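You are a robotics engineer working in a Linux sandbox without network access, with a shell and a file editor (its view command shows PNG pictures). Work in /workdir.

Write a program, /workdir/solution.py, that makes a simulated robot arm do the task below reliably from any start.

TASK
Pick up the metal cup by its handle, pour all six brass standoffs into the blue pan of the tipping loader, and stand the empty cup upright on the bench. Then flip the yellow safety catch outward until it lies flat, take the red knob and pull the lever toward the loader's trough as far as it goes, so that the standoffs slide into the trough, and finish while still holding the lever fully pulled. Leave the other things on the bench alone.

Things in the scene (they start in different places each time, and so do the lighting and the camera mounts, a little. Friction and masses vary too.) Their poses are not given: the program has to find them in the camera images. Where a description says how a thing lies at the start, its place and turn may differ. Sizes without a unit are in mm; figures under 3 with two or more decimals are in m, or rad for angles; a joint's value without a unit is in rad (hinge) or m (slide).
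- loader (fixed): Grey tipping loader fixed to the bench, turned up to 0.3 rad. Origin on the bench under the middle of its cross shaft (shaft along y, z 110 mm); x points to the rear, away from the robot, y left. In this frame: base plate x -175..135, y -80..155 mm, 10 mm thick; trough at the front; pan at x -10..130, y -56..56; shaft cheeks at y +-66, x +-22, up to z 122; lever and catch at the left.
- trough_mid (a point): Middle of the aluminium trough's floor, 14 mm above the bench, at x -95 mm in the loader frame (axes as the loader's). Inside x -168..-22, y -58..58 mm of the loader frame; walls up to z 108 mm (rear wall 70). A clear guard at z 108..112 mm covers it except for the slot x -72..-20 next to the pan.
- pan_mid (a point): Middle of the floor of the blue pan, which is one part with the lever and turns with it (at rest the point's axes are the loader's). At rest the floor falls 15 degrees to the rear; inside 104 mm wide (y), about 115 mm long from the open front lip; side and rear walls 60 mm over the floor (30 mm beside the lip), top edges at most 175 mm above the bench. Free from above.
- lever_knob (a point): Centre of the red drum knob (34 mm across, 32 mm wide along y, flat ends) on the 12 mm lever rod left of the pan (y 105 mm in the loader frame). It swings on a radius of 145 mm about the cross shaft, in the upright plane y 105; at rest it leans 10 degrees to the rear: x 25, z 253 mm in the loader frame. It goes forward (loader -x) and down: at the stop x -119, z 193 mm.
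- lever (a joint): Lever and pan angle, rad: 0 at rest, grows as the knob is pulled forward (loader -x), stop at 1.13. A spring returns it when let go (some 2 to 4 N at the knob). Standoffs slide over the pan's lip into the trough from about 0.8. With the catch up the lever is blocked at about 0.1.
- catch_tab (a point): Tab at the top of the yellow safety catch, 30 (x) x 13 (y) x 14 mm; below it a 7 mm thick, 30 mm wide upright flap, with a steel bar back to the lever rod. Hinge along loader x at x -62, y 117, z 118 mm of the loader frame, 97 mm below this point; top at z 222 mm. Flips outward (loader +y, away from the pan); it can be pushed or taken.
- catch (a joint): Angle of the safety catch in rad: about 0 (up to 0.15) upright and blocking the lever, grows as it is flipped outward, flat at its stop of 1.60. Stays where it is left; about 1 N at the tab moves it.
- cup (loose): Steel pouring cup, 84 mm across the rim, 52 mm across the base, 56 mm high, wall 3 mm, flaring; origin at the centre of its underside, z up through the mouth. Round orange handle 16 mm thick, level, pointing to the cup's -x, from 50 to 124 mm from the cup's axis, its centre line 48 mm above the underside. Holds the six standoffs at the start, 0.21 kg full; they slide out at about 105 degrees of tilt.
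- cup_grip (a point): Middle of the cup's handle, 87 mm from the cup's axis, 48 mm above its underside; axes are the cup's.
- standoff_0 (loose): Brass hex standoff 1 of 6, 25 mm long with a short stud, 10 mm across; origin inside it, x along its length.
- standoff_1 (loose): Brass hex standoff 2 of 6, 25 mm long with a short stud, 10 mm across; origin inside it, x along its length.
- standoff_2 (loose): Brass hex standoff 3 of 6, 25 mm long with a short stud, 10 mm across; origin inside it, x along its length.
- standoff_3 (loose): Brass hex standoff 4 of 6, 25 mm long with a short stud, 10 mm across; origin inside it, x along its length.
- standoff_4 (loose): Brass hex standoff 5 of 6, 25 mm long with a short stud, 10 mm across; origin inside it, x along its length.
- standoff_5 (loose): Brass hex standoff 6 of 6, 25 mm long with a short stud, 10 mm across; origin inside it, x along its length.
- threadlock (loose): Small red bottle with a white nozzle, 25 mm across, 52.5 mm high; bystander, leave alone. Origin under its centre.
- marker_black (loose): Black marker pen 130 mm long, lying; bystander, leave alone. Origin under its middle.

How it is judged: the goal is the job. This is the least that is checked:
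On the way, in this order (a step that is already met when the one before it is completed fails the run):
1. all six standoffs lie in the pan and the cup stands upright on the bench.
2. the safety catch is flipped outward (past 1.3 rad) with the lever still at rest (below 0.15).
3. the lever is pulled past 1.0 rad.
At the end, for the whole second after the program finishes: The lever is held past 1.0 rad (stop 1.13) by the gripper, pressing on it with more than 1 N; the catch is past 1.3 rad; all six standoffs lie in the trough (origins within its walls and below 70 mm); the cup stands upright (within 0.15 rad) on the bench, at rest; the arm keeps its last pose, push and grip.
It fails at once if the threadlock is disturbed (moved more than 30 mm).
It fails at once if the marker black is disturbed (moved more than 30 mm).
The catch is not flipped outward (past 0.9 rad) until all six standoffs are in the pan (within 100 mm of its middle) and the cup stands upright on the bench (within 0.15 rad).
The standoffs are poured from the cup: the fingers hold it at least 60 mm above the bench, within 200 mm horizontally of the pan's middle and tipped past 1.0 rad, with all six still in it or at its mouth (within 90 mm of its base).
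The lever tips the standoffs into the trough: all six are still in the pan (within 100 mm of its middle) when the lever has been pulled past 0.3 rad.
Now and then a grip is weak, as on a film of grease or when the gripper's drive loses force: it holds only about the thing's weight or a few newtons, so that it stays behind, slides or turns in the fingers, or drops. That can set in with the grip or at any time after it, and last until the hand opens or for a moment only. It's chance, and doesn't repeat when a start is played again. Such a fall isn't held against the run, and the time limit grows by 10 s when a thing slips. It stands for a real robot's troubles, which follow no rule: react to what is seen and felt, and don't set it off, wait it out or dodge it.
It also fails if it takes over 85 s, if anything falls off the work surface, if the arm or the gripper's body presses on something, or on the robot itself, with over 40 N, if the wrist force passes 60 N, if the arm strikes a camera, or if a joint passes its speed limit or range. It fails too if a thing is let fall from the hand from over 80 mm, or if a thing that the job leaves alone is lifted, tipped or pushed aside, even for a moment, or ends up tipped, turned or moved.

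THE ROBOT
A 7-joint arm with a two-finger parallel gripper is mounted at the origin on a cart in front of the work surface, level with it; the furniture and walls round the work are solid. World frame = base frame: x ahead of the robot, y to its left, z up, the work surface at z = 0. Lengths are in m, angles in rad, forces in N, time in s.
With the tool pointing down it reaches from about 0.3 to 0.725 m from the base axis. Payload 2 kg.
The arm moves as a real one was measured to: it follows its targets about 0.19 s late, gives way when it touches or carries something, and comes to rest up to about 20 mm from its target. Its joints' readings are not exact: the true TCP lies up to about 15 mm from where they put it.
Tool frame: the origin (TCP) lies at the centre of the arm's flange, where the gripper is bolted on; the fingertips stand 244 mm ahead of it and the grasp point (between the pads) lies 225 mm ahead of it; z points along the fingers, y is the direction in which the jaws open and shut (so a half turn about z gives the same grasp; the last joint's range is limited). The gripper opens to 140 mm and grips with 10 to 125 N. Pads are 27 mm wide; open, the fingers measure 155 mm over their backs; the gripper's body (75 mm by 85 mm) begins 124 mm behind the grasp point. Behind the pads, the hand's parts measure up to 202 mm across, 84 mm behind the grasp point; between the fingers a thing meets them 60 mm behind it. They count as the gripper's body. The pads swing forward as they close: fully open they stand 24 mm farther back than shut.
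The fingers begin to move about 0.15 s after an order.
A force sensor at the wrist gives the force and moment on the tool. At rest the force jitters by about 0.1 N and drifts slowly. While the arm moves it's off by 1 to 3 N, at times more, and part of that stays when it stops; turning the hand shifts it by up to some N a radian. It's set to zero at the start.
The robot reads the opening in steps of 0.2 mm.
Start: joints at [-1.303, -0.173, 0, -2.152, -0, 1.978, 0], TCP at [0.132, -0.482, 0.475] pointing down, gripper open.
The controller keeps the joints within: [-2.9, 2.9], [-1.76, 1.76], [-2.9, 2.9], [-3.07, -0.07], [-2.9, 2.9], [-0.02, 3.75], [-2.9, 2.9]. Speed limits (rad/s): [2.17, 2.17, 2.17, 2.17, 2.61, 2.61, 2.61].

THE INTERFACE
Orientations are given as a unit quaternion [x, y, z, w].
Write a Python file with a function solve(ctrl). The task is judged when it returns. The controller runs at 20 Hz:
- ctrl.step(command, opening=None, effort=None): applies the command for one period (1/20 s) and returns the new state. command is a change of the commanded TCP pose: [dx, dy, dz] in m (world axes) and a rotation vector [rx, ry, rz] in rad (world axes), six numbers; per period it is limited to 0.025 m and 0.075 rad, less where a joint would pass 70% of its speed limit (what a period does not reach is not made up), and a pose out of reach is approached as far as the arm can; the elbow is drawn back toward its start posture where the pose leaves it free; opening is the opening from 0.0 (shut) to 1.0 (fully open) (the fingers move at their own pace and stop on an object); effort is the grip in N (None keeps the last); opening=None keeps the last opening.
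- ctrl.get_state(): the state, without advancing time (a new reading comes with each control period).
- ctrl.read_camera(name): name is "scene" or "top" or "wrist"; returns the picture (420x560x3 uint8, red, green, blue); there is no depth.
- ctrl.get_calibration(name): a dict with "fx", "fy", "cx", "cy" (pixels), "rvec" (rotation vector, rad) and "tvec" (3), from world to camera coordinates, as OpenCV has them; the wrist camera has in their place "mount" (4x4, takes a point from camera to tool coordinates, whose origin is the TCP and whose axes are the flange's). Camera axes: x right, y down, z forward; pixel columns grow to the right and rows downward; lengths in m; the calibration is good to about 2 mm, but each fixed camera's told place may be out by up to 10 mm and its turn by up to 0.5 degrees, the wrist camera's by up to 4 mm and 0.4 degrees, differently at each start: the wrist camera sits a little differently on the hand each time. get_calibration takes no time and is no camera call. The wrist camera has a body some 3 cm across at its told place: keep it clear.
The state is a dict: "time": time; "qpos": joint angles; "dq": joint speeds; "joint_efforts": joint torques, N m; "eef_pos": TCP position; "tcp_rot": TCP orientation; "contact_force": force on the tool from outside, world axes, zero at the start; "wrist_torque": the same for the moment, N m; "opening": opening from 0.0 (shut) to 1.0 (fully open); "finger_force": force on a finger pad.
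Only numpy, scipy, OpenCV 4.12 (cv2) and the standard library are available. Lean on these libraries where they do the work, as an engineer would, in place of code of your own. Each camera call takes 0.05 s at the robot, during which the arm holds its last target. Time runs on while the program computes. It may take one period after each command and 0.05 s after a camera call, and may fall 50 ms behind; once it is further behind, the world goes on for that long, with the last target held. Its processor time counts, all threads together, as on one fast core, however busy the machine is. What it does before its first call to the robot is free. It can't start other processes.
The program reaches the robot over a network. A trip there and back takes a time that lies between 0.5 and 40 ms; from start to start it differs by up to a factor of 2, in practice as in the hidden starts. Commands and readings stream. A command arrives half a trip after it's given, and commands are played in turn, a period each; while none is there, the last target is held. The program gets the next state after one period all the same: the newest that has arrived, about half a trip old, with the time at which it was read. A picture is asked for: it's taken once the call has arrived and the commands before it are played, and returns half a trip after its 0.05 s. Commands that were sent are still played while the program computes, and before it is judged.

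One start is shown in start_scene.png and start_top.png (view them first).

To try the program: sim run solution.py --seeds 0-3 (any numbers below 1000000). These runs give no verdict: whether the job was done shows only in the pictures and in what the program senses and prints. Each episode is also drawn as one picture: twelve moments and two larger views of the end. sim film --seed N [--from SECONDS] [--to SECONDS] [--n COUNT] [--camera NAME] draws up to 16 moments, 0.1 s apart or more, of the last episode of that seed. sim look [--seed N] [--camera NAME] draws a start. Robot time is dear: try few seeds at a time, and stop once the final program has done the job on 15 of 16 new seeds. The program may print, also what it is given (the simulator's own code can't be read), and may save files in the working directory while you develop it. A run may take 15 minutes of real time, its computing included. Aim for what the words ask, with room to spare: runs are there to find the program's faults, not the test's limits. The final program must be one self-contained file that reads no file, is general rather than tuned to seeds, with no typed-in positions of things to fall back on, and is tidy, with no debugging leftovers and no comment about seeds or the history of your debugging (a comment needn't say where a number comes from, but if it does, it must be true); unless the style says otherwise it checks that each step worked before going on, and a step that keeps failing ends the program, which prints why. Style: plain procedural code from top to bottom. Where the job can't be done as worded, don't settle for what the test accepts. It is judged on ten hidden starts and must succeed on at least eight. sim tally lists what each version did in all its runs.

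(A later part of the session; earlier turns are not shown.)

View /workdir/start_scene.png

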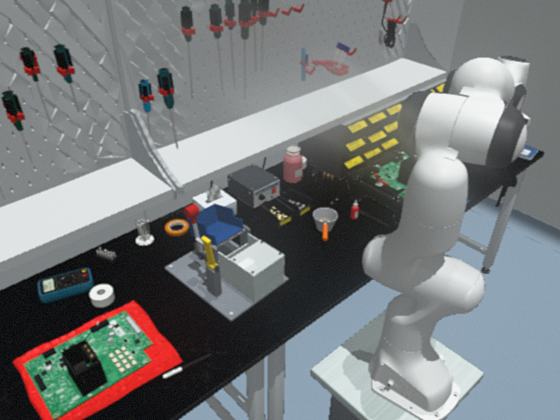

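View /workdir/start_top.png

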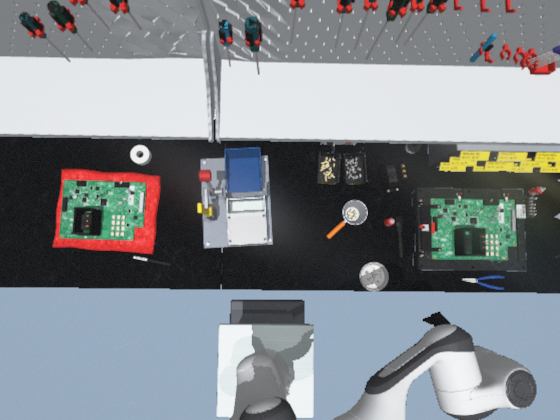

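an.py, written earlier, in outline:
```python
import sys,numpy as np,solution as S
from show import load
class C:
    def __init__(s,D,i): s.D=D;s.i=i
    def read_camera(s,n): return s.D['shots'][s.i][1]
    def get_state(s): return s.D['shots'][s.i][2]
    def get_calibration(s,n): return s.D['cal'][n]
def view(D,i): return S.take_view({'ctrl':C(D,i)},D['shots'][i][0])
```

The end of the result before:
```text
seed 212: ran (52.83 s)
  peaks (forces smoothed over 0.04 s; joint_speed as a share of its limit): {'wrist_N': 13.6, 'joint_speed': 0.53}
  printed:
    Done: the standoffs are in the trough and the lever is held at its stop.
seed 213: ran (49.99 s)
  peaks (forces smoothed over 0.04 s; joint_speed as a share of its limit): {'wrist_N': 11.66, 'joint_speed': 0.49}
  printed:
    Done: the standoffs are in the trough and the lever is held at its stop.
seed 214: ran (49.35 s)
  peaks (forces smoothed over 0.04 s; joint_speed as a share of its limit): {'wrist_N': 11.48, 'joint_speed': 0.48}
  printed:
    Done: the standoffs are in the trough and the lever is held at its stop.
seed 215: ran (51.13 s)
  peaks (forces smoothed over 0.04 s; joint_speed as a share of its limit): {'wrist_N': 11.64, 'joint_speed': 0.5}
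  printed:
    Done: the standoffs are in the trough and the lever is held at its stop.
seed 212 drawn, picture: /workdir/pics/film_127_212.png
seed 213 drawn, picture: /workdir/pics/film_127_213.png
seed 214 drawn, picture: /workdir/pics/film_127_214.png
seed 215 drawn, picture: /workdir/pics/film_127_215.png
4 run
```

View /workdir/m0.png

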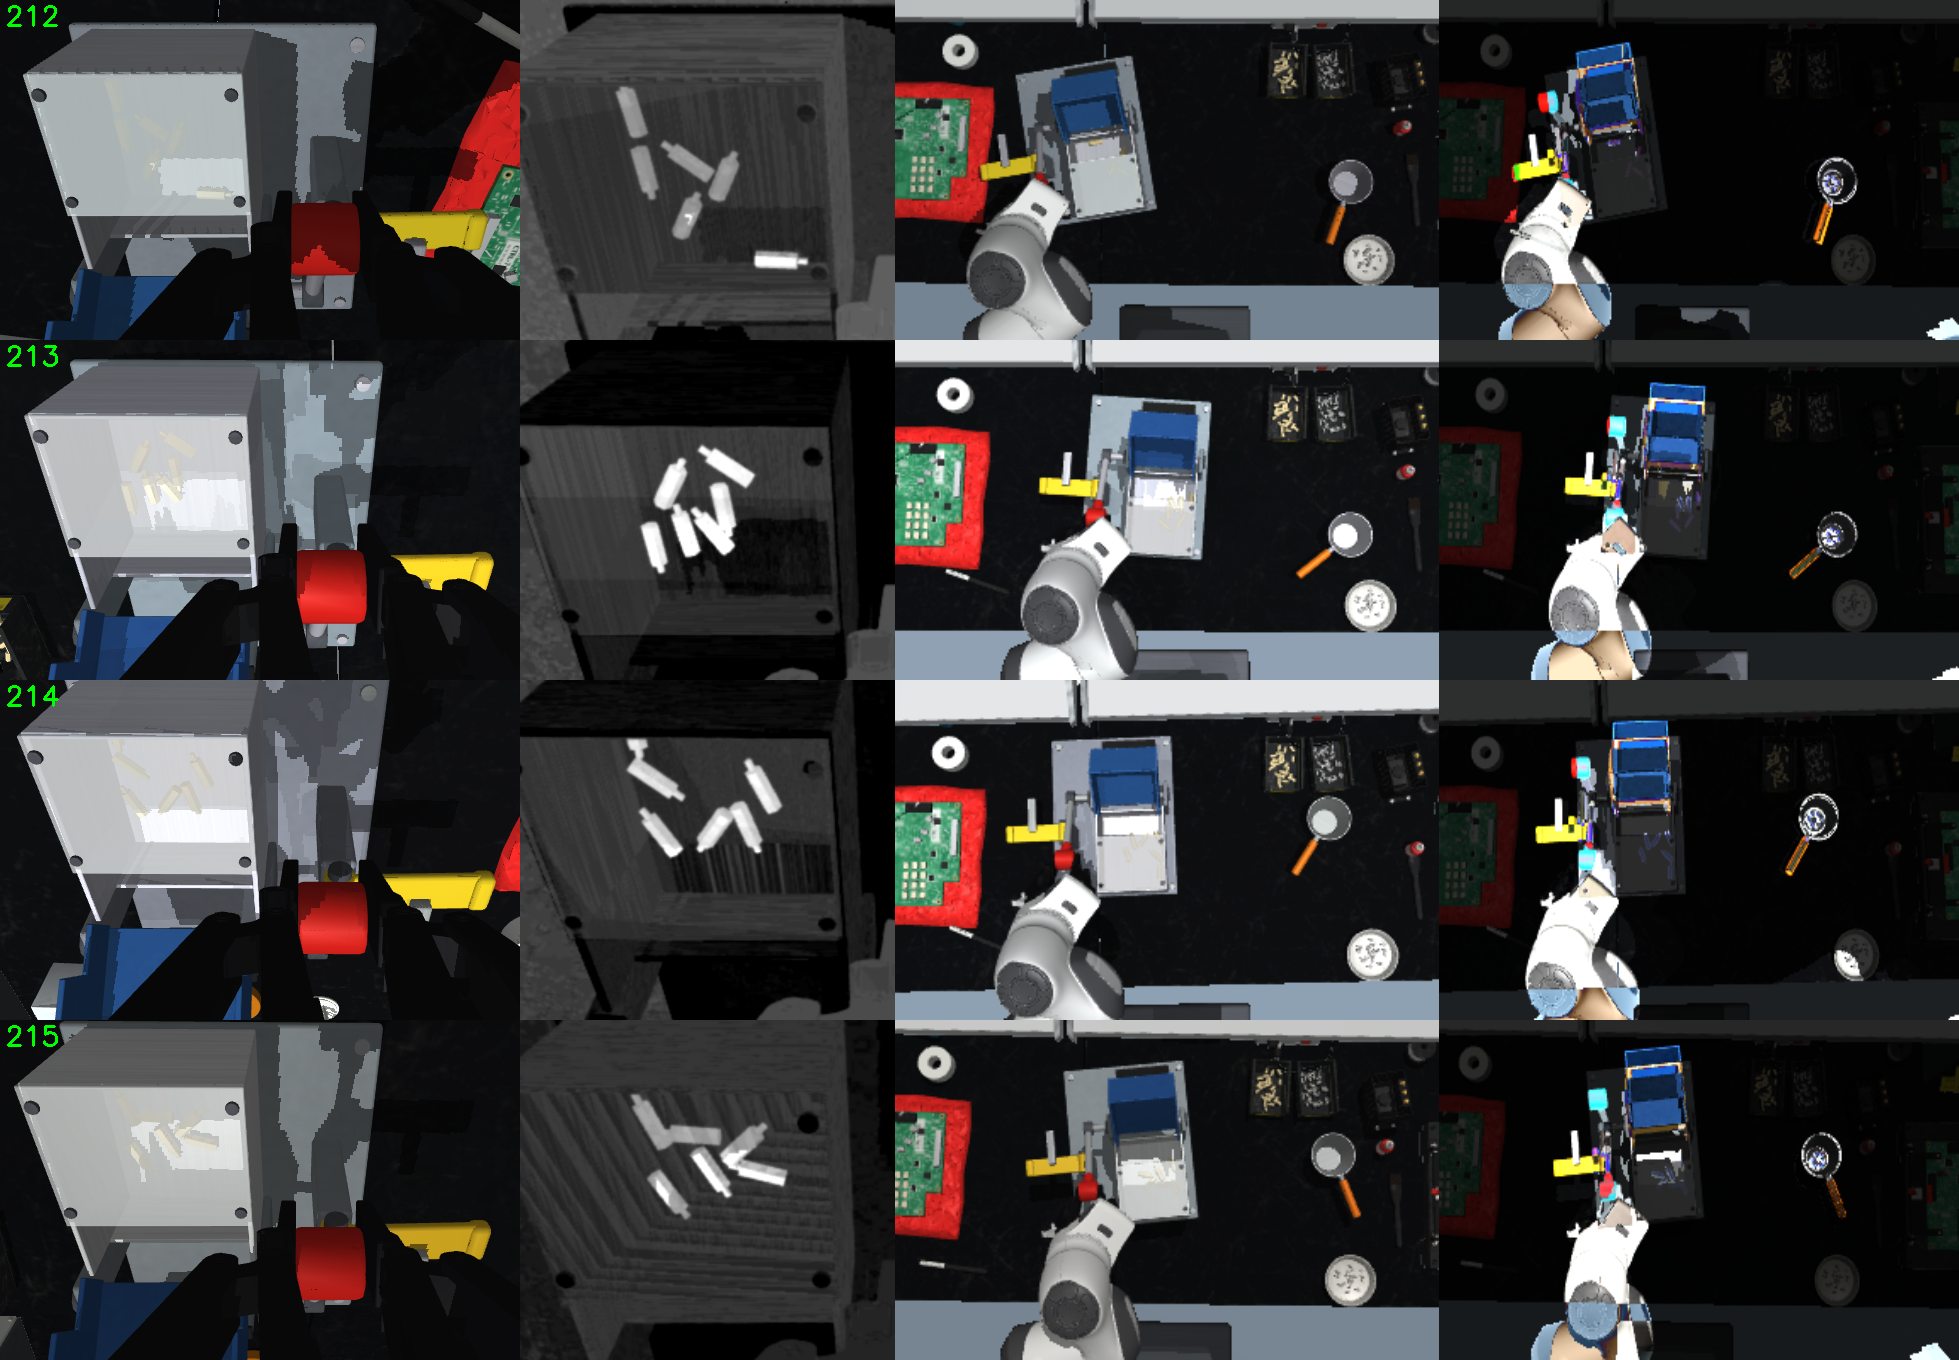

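```bash
cd /workdir; md5sum solution.py; sim tally; grep -n -i -E 'seed|DEV\b|debug|open\(|pickle' solution.py; wc -l solution.py; awk 'length>110' solution.py | wc -l; python3 -m pyflakes solution.py 2>&1 | head -3
```

```text
8a00b108a91341758741a0cbfb2e9dbd  solution.py
versions 1-5: 77 runs
version 6, dev.py: 4 runs, on seeds 2,5-6,23; peak wrist force 22 N, highest fall 129 mm, largest shift of a thing to be left alone 0 mm
version 7, dev.py: 4 runs, on seeds 2,5-6,23; peak wrist force 14 N, highest fall 79 mm, largest shift of a thing to be left alone 0 mm
version 8, dev.py: 6 runs, on seeds 4-7,11,20; peak wrist force 29 N, highest fall 104 mm, largest shift of a thing to be left alone 0 mm
version 9, dev.py: 1 runs, on seeds 5; peak wrist force 8 N, highest fall 94 mm, largest shift of a thing to be left alone 0 mm
version 10, dev.py: 1 runs, on seeds 5; peak wrist force 13 N, highest fall 94 mm, largest shift of a thing to be left alone 0 mm
version 11, dev.py: 1 runs, on seeds 5; peak wrist force 7 N, highest fall 94 mm, largest shift of a thing to be left alone 0 mm
version 12, dev.py: 2 runs, on seeds 5,9; peak wrist force 11 N, highest fall 70 mm, largest shift of a thing to be left alone 0 mm
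version 13, solution.py: 4 runs, on seeds 100-103; peak wrist force 13 N, highest fall 77 mm, largest shift of a thing to be left alone 0 mm
version 14, solution.py: 8 runs, on seeds 104-111; peak wrist force 17 N, highest fall 78 mm, largest shift of a thing to be left alone 0 mm
version 15, dev.py: 1 runs, on seeds 111; peak wrist force 5 N, highest fall 2 mm, largest shift of a thing to be left alone 0 mm
version 16, solution.py: 2 runs, on seeds 100,111; peak wrist force 17 N, highest fall 73 mm, largest shift of a thing to be left alone 0 mm
version 17, solution.py as it stands: 16 runs, on seeds 200-215; peak wrist force 16 N, highest fall 96 mm, largest shift of a thing to be left alone 0 mm
755 solution.py
0
```

```bash
cd /workdir; md5sum solution.py; sim tally --help; cat mock.py; sim film --seed 207 --from 19 --to 26 --n 16 --camera scene
```

```text
8a00b108a91341758741a0cbfb2e9dbd  solution.py
usage: sim tally [-h] [program]

positional arguments:
  program

options:
  -h, --help  show this help message and exit
# kinematic dry run of the real motion code with perfect vision
import numpy as np,solution as S,kin,sys
from scipy.spatial.transform import Rotation as Rot
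from scipy.spatial import cKDTree
from plan3 import PAN,LEV,TR,CUP
from show import load
np.set_printoptions(linewidth=220,suppress=True,precision=2)
CAL=load(0)['cal'];S.print=lambda *a:None
class M:
    def __init__(s): s.q=kin.Q0.copy();s.T=kin.fk(s.q)[-1];s.t=0;s.o=1;s.log=[];s.tag='';s.e=40
    def get_calibration(s,n): return CAL[n]
    def get_state(s): return dict(time=s.t,qpos=s.q,dq=np.zeros(7),eef_pos=s.T[:3,3],tcp_rot=Rot.from_matrix(s.T[:3,:3]).as_quat(),contact_force=np.zeros(3),opening=max(s.o,.22 if s.tag=='knob' else .1),finger_force=s.e)
    def step(s,c,o,e):
        p=s.T[:3,3]+c[:3];q=kin.ik(s.q,p,Rot.from_rotvec(c[3:]).as_matrix()@s.T[:3,:3],.05,2);v=abs(q-s.q).max()/.05;s.q=q;F=kin.fk(q);s.T=F[-1];s.t+=.05;s.o+=np.clip(o-s.o,-.09,.09);s.e=e
        s.log.append((s.tag,q,v,np.linalg.norm(p-s.T[:3,3]),F,s.o));return s.get_state()
def run(lx,ly,lt,cx,cy,ct):
    m=M();arm={"ctrl":m,"state":m.get_state(),"opening":.14,"effort":40,"trim":np.zeros(3),"drift":np.zeros(3)}
    arm["targets"]=[S.hand_pose(arm)]*6;arm["tcp"]=m.T.copy()
    L=S.shift(lx,ly)@S.turn(z=lt);c=S.shift(cx,cy)@S.turn(z=ct);sh=.714-lx
    st=S.step
    def step(a,h,servo): st(a,h,False)
    S.step=step;S.take_view=lambda a,n:{'hsv':np.zeros((2,2,3))};S.fit_outlines=lambda v,p,s,mm:(np.zeros(len(s)),0);S.colour_area=lambda *a:0;S.mouth_brightness=lambda *a:200
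    S.handle_ends=lambda *a:np.zeros(2);S.lever_angle=lambda *a:1.13
    try:
        m.tag='look';S.inspect_loader(arm,L);S.inspect_cup(arm,c);m.tag='take';h=S.take_cup(arm,c,L);m.tag='pour';S.pour(arm,h,L,0,sh);m.tag='take';S.stand_cup(arm,h)
        m.tag='look';S.inspect_cup(arm,c);S.inspect_loader(arm,L);m.tag='catch';S.push_catch(arm,L,0);S.inspect_loader(arm,L);m.tag='knob';S.pull_knob(arm,L,sh)
    except RuntimeError as e: print(e)
    S.step=st
    tree=cKDTree(S.apply(L,np.vstack([PAN,LEV,TR])/1e3));o=dict(look=9,take=9,pour=9,cup=9,shelf=9,z=9)
    for tag,q,v,e,F,op in m.log[::2]:
        H=F[-1]@S.shift(z=.225);w=op*.07
        P=S.apply(H,[[sx*x,s*y,z] for s in(-1,1) for sx in(-1,1) for x,y,z in((.0135,w+.008,.019-.024*op**2),(.0135,w+.012,-.03),(.019,.065+.036*op,-.084),(.037,.042,-.124))]+[[-.085,.012,-.2]])
        if tag in o:o[tag]=min(o[tag],tree.query(P)[0].min())
        if tag=='pour': o['cup']=min(o['cup'],tree.query(S.apply(H@h['cup'],CUP[::3]/1e3))[0].min())
        for p,r in [(F[5][:3,3],.07)]+[(S.apply(H,(0,0,z)),r) for z,r in((-.225,.05),(-.332,.06),(-.39,.05))]:
            o['shelf']=min(o['shelf'],np.hypot(max(.714-p[0],0),max(p[2]-.273,.247-p[2],0))-r);o['z']=min(o['z'],p[2]-r)
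    Q=np.array([l[1] for l in m.log]);mg=np.minimum(Q-kin.LO,kin.HI-Q)
    print(np.array([lx,ly,lt,cx,cy,ct]),'t%.0f'%m.t,'v%.2f'%max(l[2] for l in m.log),'lost%.3f'%sum(l[3] for l in m.log),'mg%.2f j%d %s'%(mg.min(),mg.min(0).argmin()+1,m.log[mg.min(1).argmin()][0]),{k:int(v*1e3) for k,v in o.items()})
for c in np.load('cases.npy'): print(int(c[0]),end=' ');run(*c[1:])
picture: /workdir/pics/part_23_207.png
```

View /workdir/pics/part_23_207.png

```bash
cd /workdir; cat plan3.py; ls; python3 -c "
import numpy as np;np.set_printoptions(precision=2,suppress=True);c=np.load('cases.npy');print(c.min(0),c.max(0));print(c[np.argsort(-c[:,1])][:14])"
```

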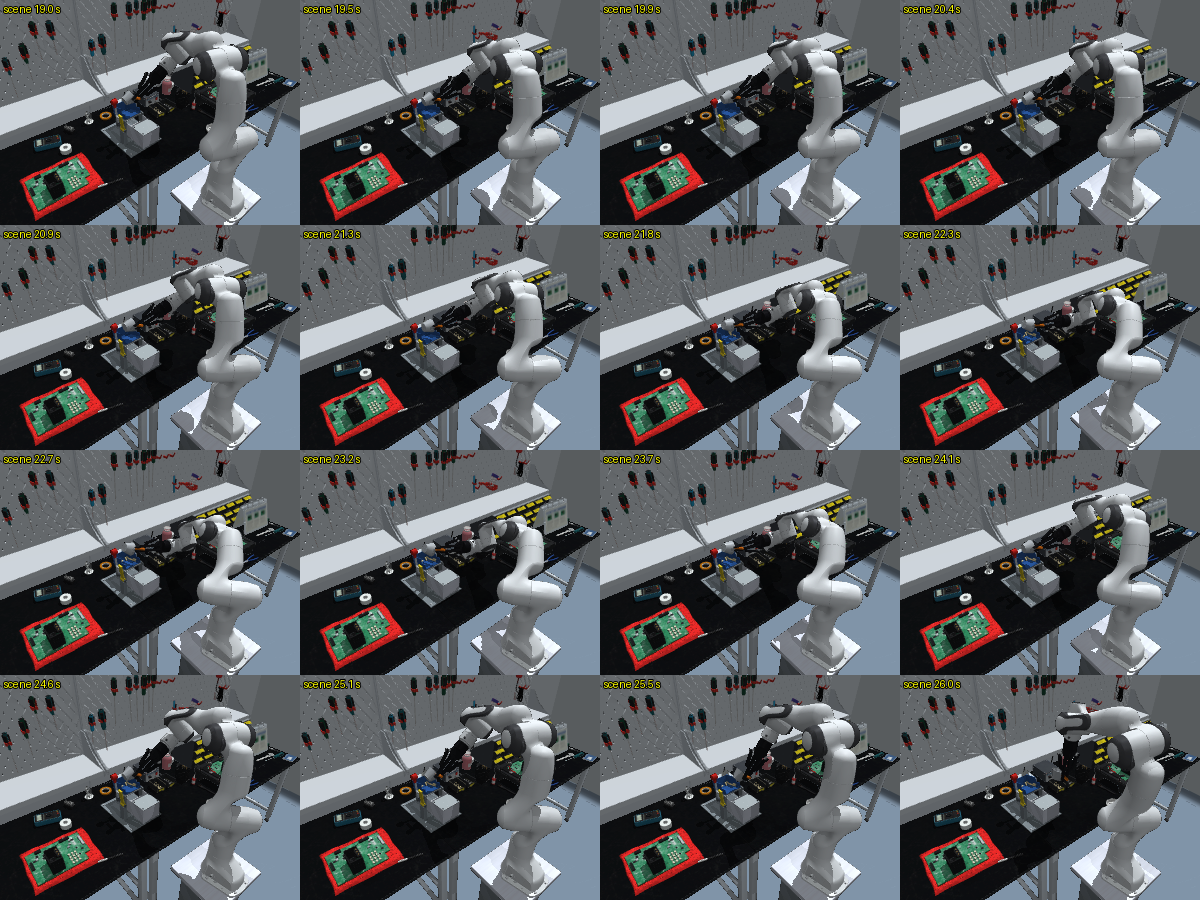

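```text
from plan import *
from scipy.spatial import cKDTree
np.set_printoptions(linewidth=200,suppress=True,precision=1)
a=np.linspace(0,2*np.pi,60)
CUP=np.vstack([np.c_[r*np.cos(a),r*np.sin(a),z+0*a] for z,r in zip(np.linspace(0,56,15),np.linspace(26,42,15))]+[np.c_[-t+0*a,8*np.cos(a),48+8*np.sin(a)] for t in range(44,125,5)])
def line(p,q,n=60): return np.linspace(p,q,n)
top=[(-6,120),(-1,151),(33,142),(43,172),(128,150)]
PAN=np.vstack([line([p[0],y,p[1]],[q[0],y,q[1]]) for p,q in zip(top,top[1:]) for y in(-56,-52,52,56)]+[line([128,-56,150],[128,56,150]),line([-6,-56,123],[-6,56,123])])
LEV=np.vstack([np.c_[25+17*np.cos(a),89+0*a,253+17*np.sin(a)],line([0,99,110],[25,99,253])]+[line([x,110,118],[x,110,222]) for x in(-77,-47)]+[line([-62,100,188],[5,100,188])])
TR=np.vstack([line([-170,y,112],[-20,y,112]) for y in np.linspace(-60,60,13)]+[line([-22,y,122],[22,y,122]) for y in(-70,66)])
trees=[cKDTree(P) for P in(PAN,LEV,TR)]
HAND=np.array([[x,s*y,z] for s in(-1,1) for x,y,z in [(sx*w,y,z) for sx in(-1,0,1) for w,y,z in((13.5,16,19),(13.5,20,-20),(15,35,-50),(19,55,-70),(19,70,-84),(19,70,-130),(37,42,-124),(37,42,-200))]])
def chk(ly,gap,psi,sig,keys,al=rad(12),rho=rad(18)):
    G=Rx(-rho)@Ry(-al)@DOWN;az=-np.pi/2+psi-ly;lip=np.array([42*np.cos(sig),-42*np.sin(sig),56]);K=np.array(keys);out=[]
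    for t in np.arange(K[0,0],K[-1,0]+1,5):
        tg=np.array([np.interp(t,K[:,0],K[:,i]) for i in(1,2,3)]);Rc=Rz(az)@Ry(rad(t))@Rz(sig)
        o=[t]
        for P in(CUP,HAND@G.T+[-80,0,48]):
            P=(P-lip)@Rc.T+tg;W=P@Rz(ly).T
            o+=[tr.query(P)[0].min() for tr in trees]+[np.hypot(np.maximum(gap-W[:,0],0),np.maximum(np.maximum(W[:,2]-273,247-W[:,2]),0)).min()]
        out.append(o)
    return np.array(out)
if __name__=='__main__':
  for ly in(-.3,0,.3):
    print(ly);print(chk(ly,66,0,rad(65),[(70,10,0,200),(90,28,-2,173),(105,34,2,162),(125,36,8,158)]))
a.txt
an.py
an2.py
an3.py
an4.py
an5.py
an6.py
an7.py
an8.py
b.txt
cases.npy
d_0.pkl
d_1.pkl
d_2.pkl
dev.py
dq.py
ed.py
ends.py
ev.py
fin.py
fitm.py
geo.py
geo2.py
inj.py
inj2.py
kin.py
logv.py
m.png
m0.png
m1.png
m2.png
mock.py
mock.txt
p_scene.png
p_top.png
p_wrist.png
pics
pk.py
plan.py
plan2.py
plan3.py
plan4.py
plan5.py
probe.py
r1.png
r2.png
r3.png
r4.png
rec
seedmap.txt
show.py
snap.py
solution.py
solution_dev.py
st
start_scene.png
start_top.png
stress.py
t_top.py
try_glare.py
wrap.py
[ 0.    0.48 -0.07 -0.28  0.41 -0.41 -1.02] [100.     0.65   0.2    0.3    0.59  -0.1    0.5 ]
[[ 5.    0.65  0.12 -0.06  0.48 -0.25  0.31]
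 [ 2.    0.65  0.08 -0.28  0.54 -0.12 -0.43]
 [ 9.    0.64  0.1   0.15  0.5  -0.22  0.18]
 [52.    0.64  0.04 -0.25  0.53 -0.21  0.01]
 [67.    0.64  0.09 -0.12  0.57 -0.23 -0.3 ]
 [53.    0.63  0.14  0.26  0.55 -0.21  0.08]
 [13.    0.63  0.16 -0.16  0.57 -0.19 -0.9 ]
 [58.    0.63  0.08 -0.19  0.49 -0.21 -0.31]
 [69.    0.63  0.12 -0.02  0.43 -0.35  0.06]
 [ 8.    0.63  0.11  0.27  0.52 -0.27 -0.5 ]
 [56.    0.62  0.11 -0.13  0.45 -0.25  0.18]
 [18.    0.62  0.08 -0.26  0.51 -0.27 -0.11]
 [42.    0.62  0.17  0.14  0.42 -0.29 -0.87]
 [23.    0.62  0.06  0.1   0.49 -0.12  0.5 ]]
```

```bash
cd /workdir; cat > strip.py <<'E'
# zoomed pan during the pour: strip.py camera seed:t0 ...
import sys,cv2,numpy as np,subprocess,os
from concurrent.futures import ThreadPoolExecutor
cam=sys.argv[1];N=int(os.environ.get('N',3));DT=float(os.environ.get('DT',.4))
def film(k,t):
    p=subprocess.run(f'sim film --seed {k} --from {t:.2f} --to {t+3*DT:.2f} --n 4 --camera {cam}',shell=True,capture_output=True,text=True).stdout.split()[-1]
    im=cv2.imread(p);return [im[r*450:(r+1)*450,c*600:(c+1)*600] for r in(0,1) for c in(0,1)]
rows=[]
for a in sys.argv[2:]:
    k,t0=a.split(':');t0=float(t0);fr=sum((film(k,t0+4*DT*i) for i in range(N)),[])
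    h=cv2.cvtColor(np.max(fr,0) if 0 else fr[-1],cv2.COLOR_BGR2HSV);m=sum(cv2.inRange(cv2.cvtColor(f,cv2.COLOR_BGR2HSV),(102,130,45),(120,255,255))//255 for f in fr);m[:140]=0;m[300:]=0;m[:,380:]=0
    ys,xs=np.nonzero(m>1);x,y=int(np.median(xs)),int(np.median(ys))
    r=[cv2.resize(f[y-32:y+32,x-32:x+32],(160,160),interpolation=cv2.INTER_CUBIC) for f in fr]
    for i,q in enumerate(r): cv2.putText(q,'%s %.1f'%(k,t0+DT*i),(2,12),0,.45,(0,255,0),1)
    rows.append(np.hstack(r))
cv2.imwrite('m0.png',np.vstack(rows))
E
time python3 strip.py top 200:15 201:18 202:16 203:16 204:16 205:15.5 206:16.5 207:19
```

View /workdir/m0.png

```text

real	0m52.362s
user	0m1.624s
sys	0m0.278s
```

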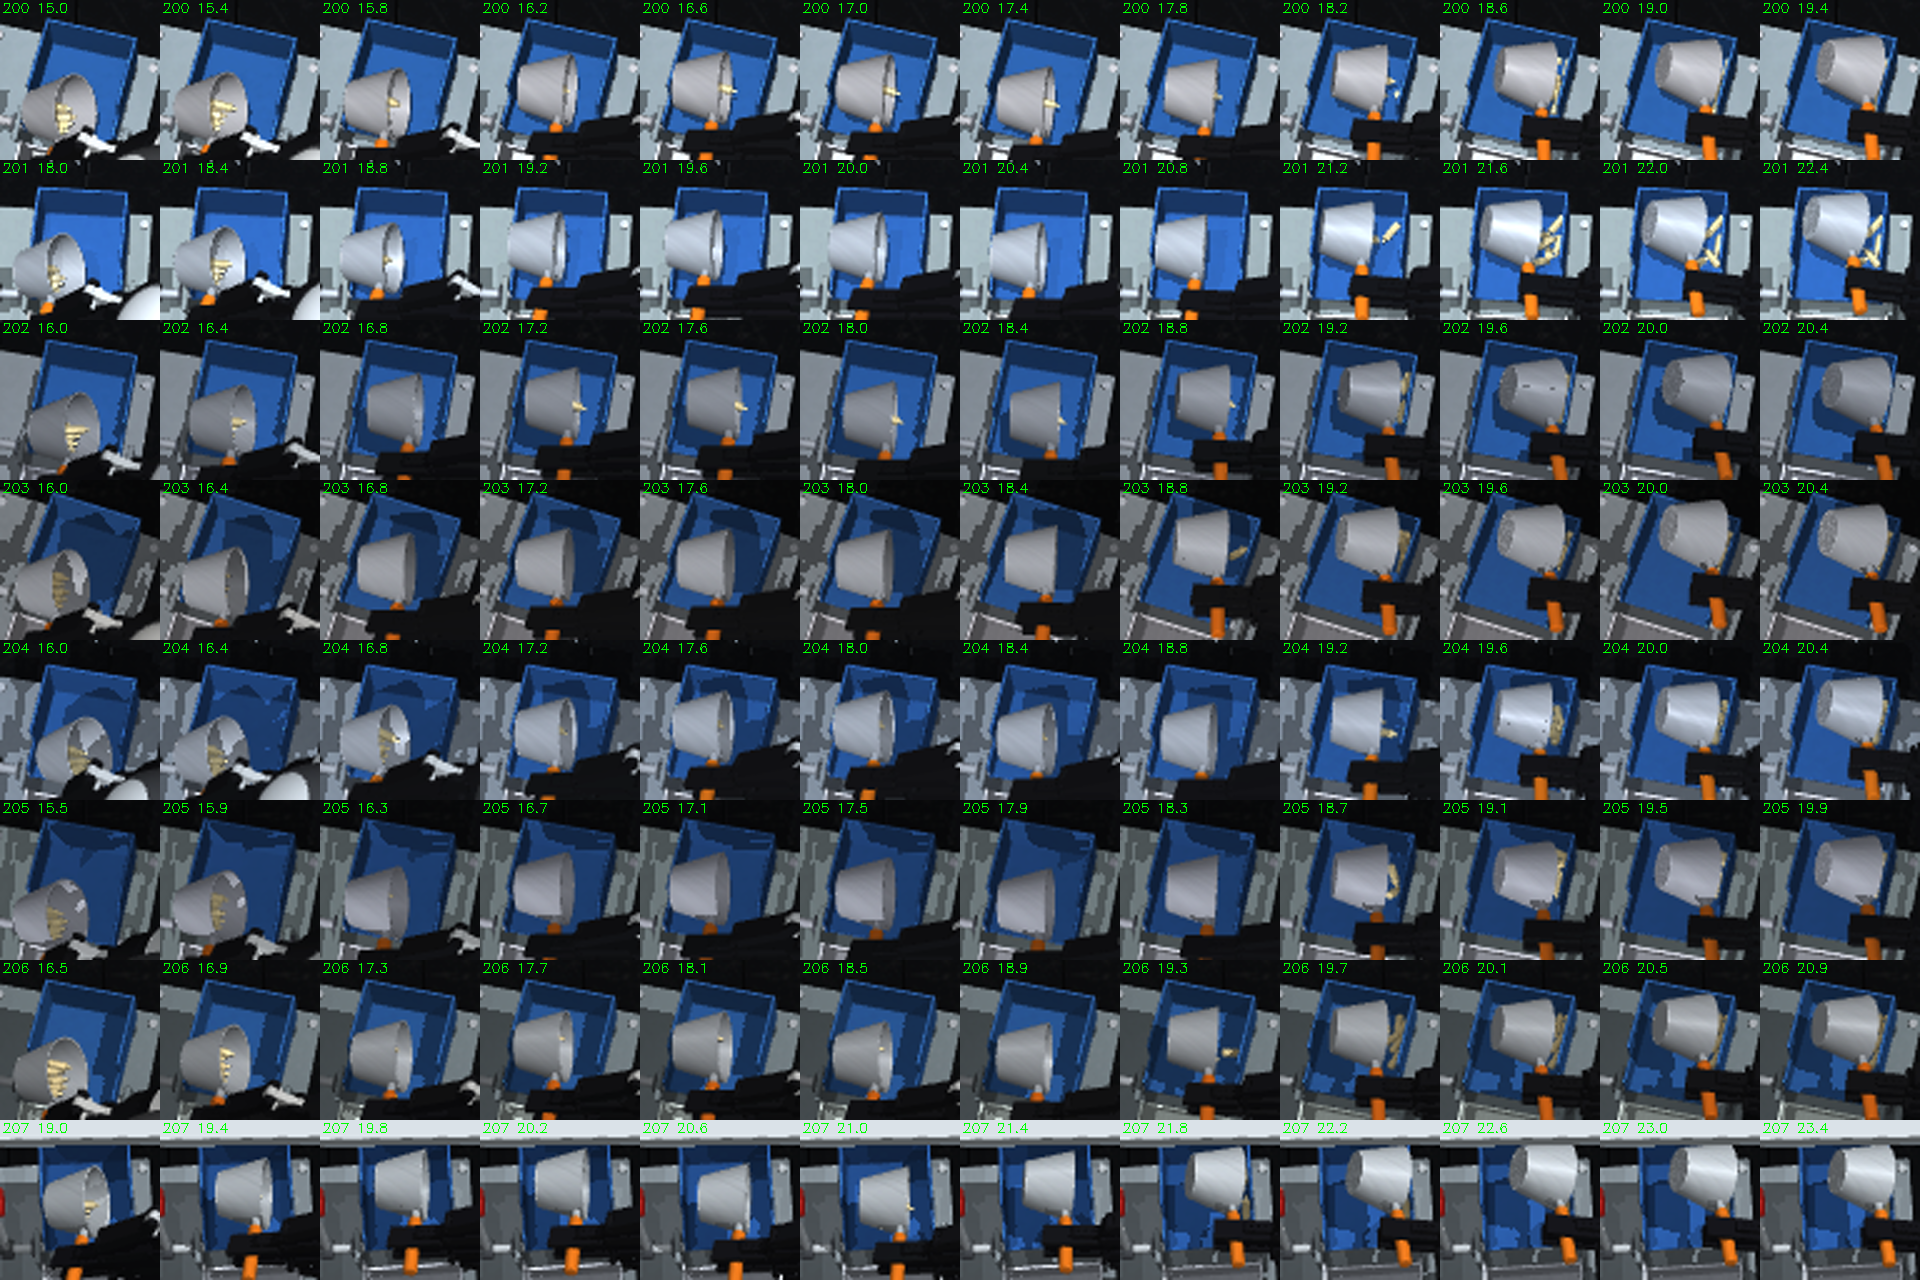

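```bash
cd /workdir; python3 strip.py top 208:14 209:14 210:14.5 211:16.5 212:17.5 213:16 214:15.5 215:16.5
```

View /workdir/m0.png

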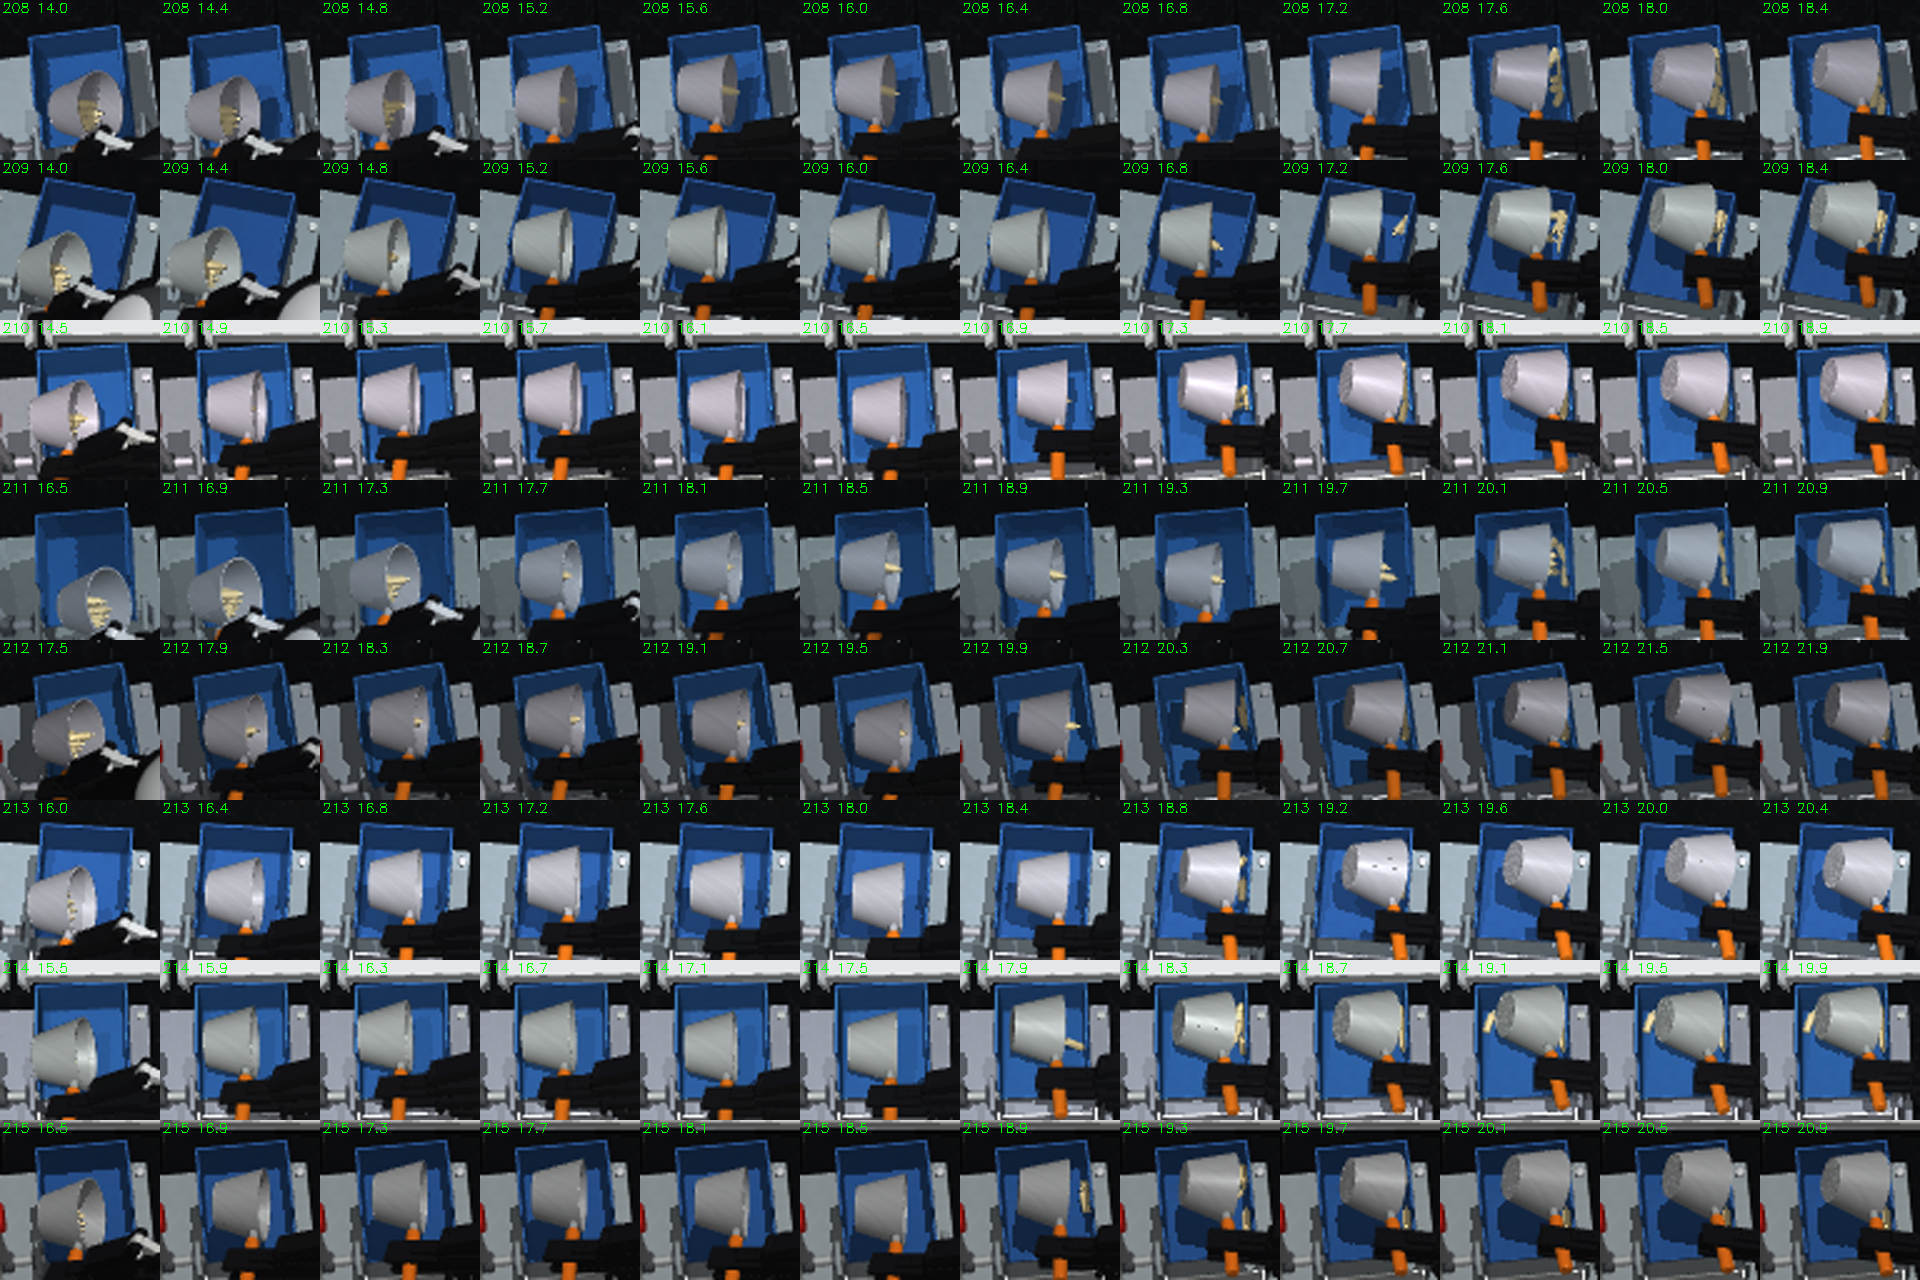

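```bash
cd /workdir; cat > an9.py <<'E'
# lip track in the loader frame (corrected by the sighting) against the planned one
from an import *
import cv2
S.rest=S.move=lambda *a:None;S.print=lambda *a:None
np.set_printoptions(precision=0)
for k in map(int,sys.argv[1:]):
    D=load(k);top=view(D,0);L=S.find_loader(top);sh=S.shelf_gap(top,L);v=view(D,1);S.look_at=lambda *a:v
    L,ca,_=S.inspect_loader(None,L)
    held=[i for i,(n,_,s) in enumerate(D['shots']) if n=='wrist' and .06<s['opening']<.13]
    i=max(held,key=lambda i:hand(D['shots'][i][2])[2,2]+i*1e-2);e=S.reading_error({'ctrl':C(D,i)},L,ca)
    ih=np.linalg.inv(S.handle_grip(np.eye(4),S.shift(0,1)@np.eye(4)) if 0 else S.shift(-S.GRIP_RADIUS,0,S.HANDLE_HEIGHT)@S.turn(x=-np.radians(18))@S.pointing_down(np.radians(12)))
    print(k,'spot',round(min(.064,sh-.014)*1e3),'err',e*1e3);o=[]
    for c,_,_,s in D['log'][::4]:
        if .06<s['opening']<.13 and s['time']>D['shots'][i][2]['time']-1.6:
            K=np.linalg.inv(S.shift(*e)@L)@hand(s)@ih;t=np.degrees(np.arccos(K[2,2]))
            if t>58: o.append('%3.0f:%s'%(t,S.apply(K@S.turn(z=-S.POUR_SIDE),(.042,0,.056))*1e3))
    print(' '.join(o))
E
python3 an9.py 9 10 11 12 13 14; sed -n '/^def pace/,/^def move/p' solution.py
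```

```text
9 spot 48 err [-9. -5. -4.]
 64:[  1. -20. 203.]  65:[  5. -17. 205.]  69:[  8. -12. 202.]  75:[ 12. -13. 190.]  81:[ 20. -15. 177.]  85:[ 26. -13. 169.]  86:[ 29. -10. 170.]  86:[ 31.  -7. 176.]  87:[ 31.  -9. 176.]  87:[ 27. -12. 174.]  87:[ 21. -13. 169.]  89:[ 15. -12. 168.]  91:[ 15. -11. 168.]  96:[ 20.  -9. 158.] 101:[ 29.  -7. 150.] 106:[ 34.  -5. 149.] 111:[ 35.  -3. 149.] 115:[ 36.  -1. 148.] 118:[ 38.   1. 146.] 120:[ 41.   0. 147.] 120:[ 43.  -0. 153.] 121:[ 42.  -0. 155.] 121:[ 39.   1. 152.] 121:[ 38.   1. 151.] 117:[ 43.  -1. 151.] 111:[ 45.  -3. 160.] 103:[ 39.  -5. 168.]  94:[ 28.  -3. 176.]  85:[ 15.  -4. 185.]  77:[  3.  -7. 193.]  71:[ -5. -11. 198.]  68:[ -8. -15. 201.]  66:[ -9. -22. 200.]  63:[-11. -49. 196.]
10 spot 64 err [ -9.  -5. -10.]
 64:[ 26. -19. 210.]  64:[ 26. -16. 211.]  67:[ 25. -13. 210.]  73:[ 28. -10. 200.]  80:[ 37.  -9. 187.]  85:[ 46.  -9. 177.]  86:[ 50.  -9. 175.]  87:[ 51.  -5. 181.]  87:[ 51.  -5. 181.]  87:[ 50. -10. 179.]  87:[ 44. -12. 173.]  88:[ 38. -12. 169.]  91:[ 36. -10. 166.]  95:[ 43.  -9. 160.] 100:[ 52.  -7. 153.] 105:[ 56.  -5. 149.] 110:[ 57.  -3. 149.] 114:[ 59.  -0. 149.] 118:[ 60.   1. 147.] 120:[ 63.   1. 147.] 121:[ 65.   1. 152.] 121:[ 65.   1. 156.] 121:[ 61.   1. 155.] 121:[ 61.   2. 152.] 118:[ 65.   1. 149.] 113:[ 67.  -1. 157.] 105:[ 64.  -4. 166.]  96:[ 53.  -5. 175.]  88:[ 40.  -4. 183.]  79:[ 28.  -6. 191.]  72:[ 19. -10. 197.]  68:[ 14. -13. 200.]  66:[ 13. -18. 200.]  64:[ 11. -41. 195.]  58:[ 10. -83. 195.]
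11 spot 64 err [-11.  -7.  -5.]
 64:[ 23. -12. 202.]  65:[ 24. -12. 204.]  68:[ 29. -12. 207.]  73:[ 34. -10. 198.]  80:[ 37.  -7. 181.]  85:[ 41.  -3. 170.]  86:[ 49.  -3. 170.]  87:[ 53.  -4. 176.]  87:[ 53.  -3. 176.]  87:[ 50.  -6. 174.]  87:[ 45. -10. 169.]  88:[ 38. -11. 169.]  91:[ 36.  -9. 170.]  95:[ 41.  -6. 163.] 100:[ 50.  -5. 154.] 105:[ 56.  -3. 149.] 110:[ 57.  -0. 149.] 114:[ 58.   1. 149.] 118:[ 60.   3. 147.] 120:[ 62.   3. 146.] 121:[ 64.   4. 151.] 121:[ 65.   3. 156.] 122:[ 62.   3. 157.] 121:[ 62.   3. 151.] 119:[ 65.   3. 147.] 113:[ 66.   2. 154.] 105:[ 63.  -2. 164.]  97:[ 52.  -3. 172.]  88:[ 38.  -2. 180.]  79:[ 25.  -5. 190.]  72:[ 17. -10. 196.]  68:[ 13. -13. 200.]  66:[ 13. -16. 198.]  63:[ 14. -38. 193.]  58:[ 21. -79. 195.]
12 spot 64 err [-9.  0. -9.]
 62:[ 30. -33. 212.]  63:[ 29. -29. 214.]  67:[ 27. -23. 213.]  73:[ 31. -25. 199.]  79:[ 43. -26. 184.]  83:[ 52. -26. 174.]  85:[ 55. -23. 175.]  85:[ 57. -19. 181.]  85:[ 58. -21. 182.]  86:[ 53. -23. 177.]  86:[ 46. -22. 172.]  87:[ 42. -24. 170.]  90:[ 40. -23. 166.]  94:[ 48. -21. 157.]  99:[ 56. -18. 149.] 104:[ 60. -16. 145.] 109:[ 62. -14. 146.] 113:[ 63. -11. 144.] 116:[ 64.  -9. 141.] 118:[ 68.  -9. 143.] 119:[ 70. -10. 149.] 119:[ 68. -10. 151.] 120:[ 64.  -9. 149.] 119:[ 65.  -9. 146.] 115:[ 70. -11. 147.] 109:[ 72. -14. 157.] 101:[ 67. -16. 168.]  92:[ 55. -16. 178.]  84:[ 42. -16. 189.]  76:[ 29. -18. 198.]  69:[ 20. -21. 204.]  66:[ 16. -24. 206.]  64:[ 17. -34. 204.]  59:[ 19. -69. 198.]
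13 spot 64 err [-12.   3.  -7.]
 63:[ 28. -30. 206.]  63:[ 28. -26. 205.]  67:[ 28. -22. 207.]  73:[ 32. -17. 200.]  79:[ 42. -16. 186.]  84:[ 52. -16. 175.]  86:[ 57. -17. 171.]  86:[ 58. -11. 177.]  86:[ 58. -12. 177.]  87:[ 55. -13. 175.]  87:[ 45. -12. 172.]  88:[ 40. -13. 169.]  90:[ 39. -13. 169.]  94:[ 44. -11. 163.]  99:[ 53.  -9. 154.] 104:[ 58.  -6. 148.] 109:[ 60.  -4. 148.] 114:[ 61.  -2. 149.] 117:[ 62.  -0. 146.] 119:[ 65.   1. 146.] 120:[ 68.   1. 151.] 121:[ 67.   1. 156.] 121:[ 63.   0. 155.] 121:[ 64.   1. 150.] 118:[ 67.   1. 147.] 113:[ 69.  -1. 155.] 105:[ 66.  -4. 165.]  96:[ 55.  -5. 174.]  88:[ 41.  -4. 183.]  79:[ 28.  -7. 192.]  72:[ 19. -12. 198.]  68:[ 14. -15. 201.]  66:[ 14. -19. 200.]  63:[ 17. -46. 194.]
14 spot 64 err [-10.  -3. -10.]
 64:[ 31. -21. 208.]  65:[ 30. -18. 208.]  68:[ 27. -13. 211.]  73:[ 29.  -7. 201.]  80:[ 38.  -7. 186.]  85:[ 47. -10. 176.]  87:[ 50. -11. 174.]  87:[ 53.  -6. 180.]  87:[ 53.  -8. 181.]  88:[ 51. -10. 179.]  88:[ 44.  -9. 174.]  89:[ 39.  -7. 170.]  91:[ 36.  -5. 163.]  95:[ 43.  -4. 158.] 100:[ 52.  -3. 152.] 105:[ 56.  -1. 148.] 110:[ 57.   0. 148.] 115:[ 59.   2. 149.] 118:[ 60.   4. 147.] 120:[ 63.   4. 148.] 121:[ 65.   3. 153.] 121:[ 65.   2. 157.] 122:[ 62.   4. 156.] 121:[ 61.   4. 153.] 119:[ 65.   2. 151.] 113:[ 68.  -2. 157.] 105:[ 64.  -4. 166.]  97:[ 54.  -4. 175.]  88:[ 42.  -4. 183.]  80:[ 31.  -4. 191.]  73:[ 22.  -6. 196.]  68:[ 16.  -9. 199.]  67:[ 15. -15. 199.]  63:[ 13. -34. 194.]
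def pace(arm, hand):
    """The share of the way to this pose that fits into one period at JOINT_SPEED."""
    frame, columns = np.eye(4), []
    for (twist, length, offset), angle in zip(LINKS, arm["state"]["qpos"]):
        frame = frame @ turn(x=np.radians(twist)) @ shift(length, 0, offset) @ turn(z=angle)
        columns.append(np.r_[np.cross(frame[:3, 2], hand_pose(arm)[:3, 3] - frame[:3, 3]), frame[:3, 2]])
    speeds = np.linalg.pinv(np.transpose(columns)) @ difference(target(arm), hand) / PERIOD
    return max(0.25, JOINT_SPEED / max(np.abs(speeds).max(), JOINT_SPEED))


def follow(arm, path, first, last, seconds, servo=True, until=None):
    """Run smoothly from path(first) to path(last). Returns True if `until` cut it short."""
    def eased(u):
        return path(first + (last - first) * u * u * (3 - 2 * u))

    progress = 0.0
    while progress < 1 - 1e-6:
        stride = min(PERIOD / seconds, 1 - progress)
        progress += stride * pace(arm, eased(progress + stride))
        step(arm, eased(progress), servo)
        if until and until():
            return True
    return False


def move(arm, goal, speed=SPEED, servo=True, until=None):
```

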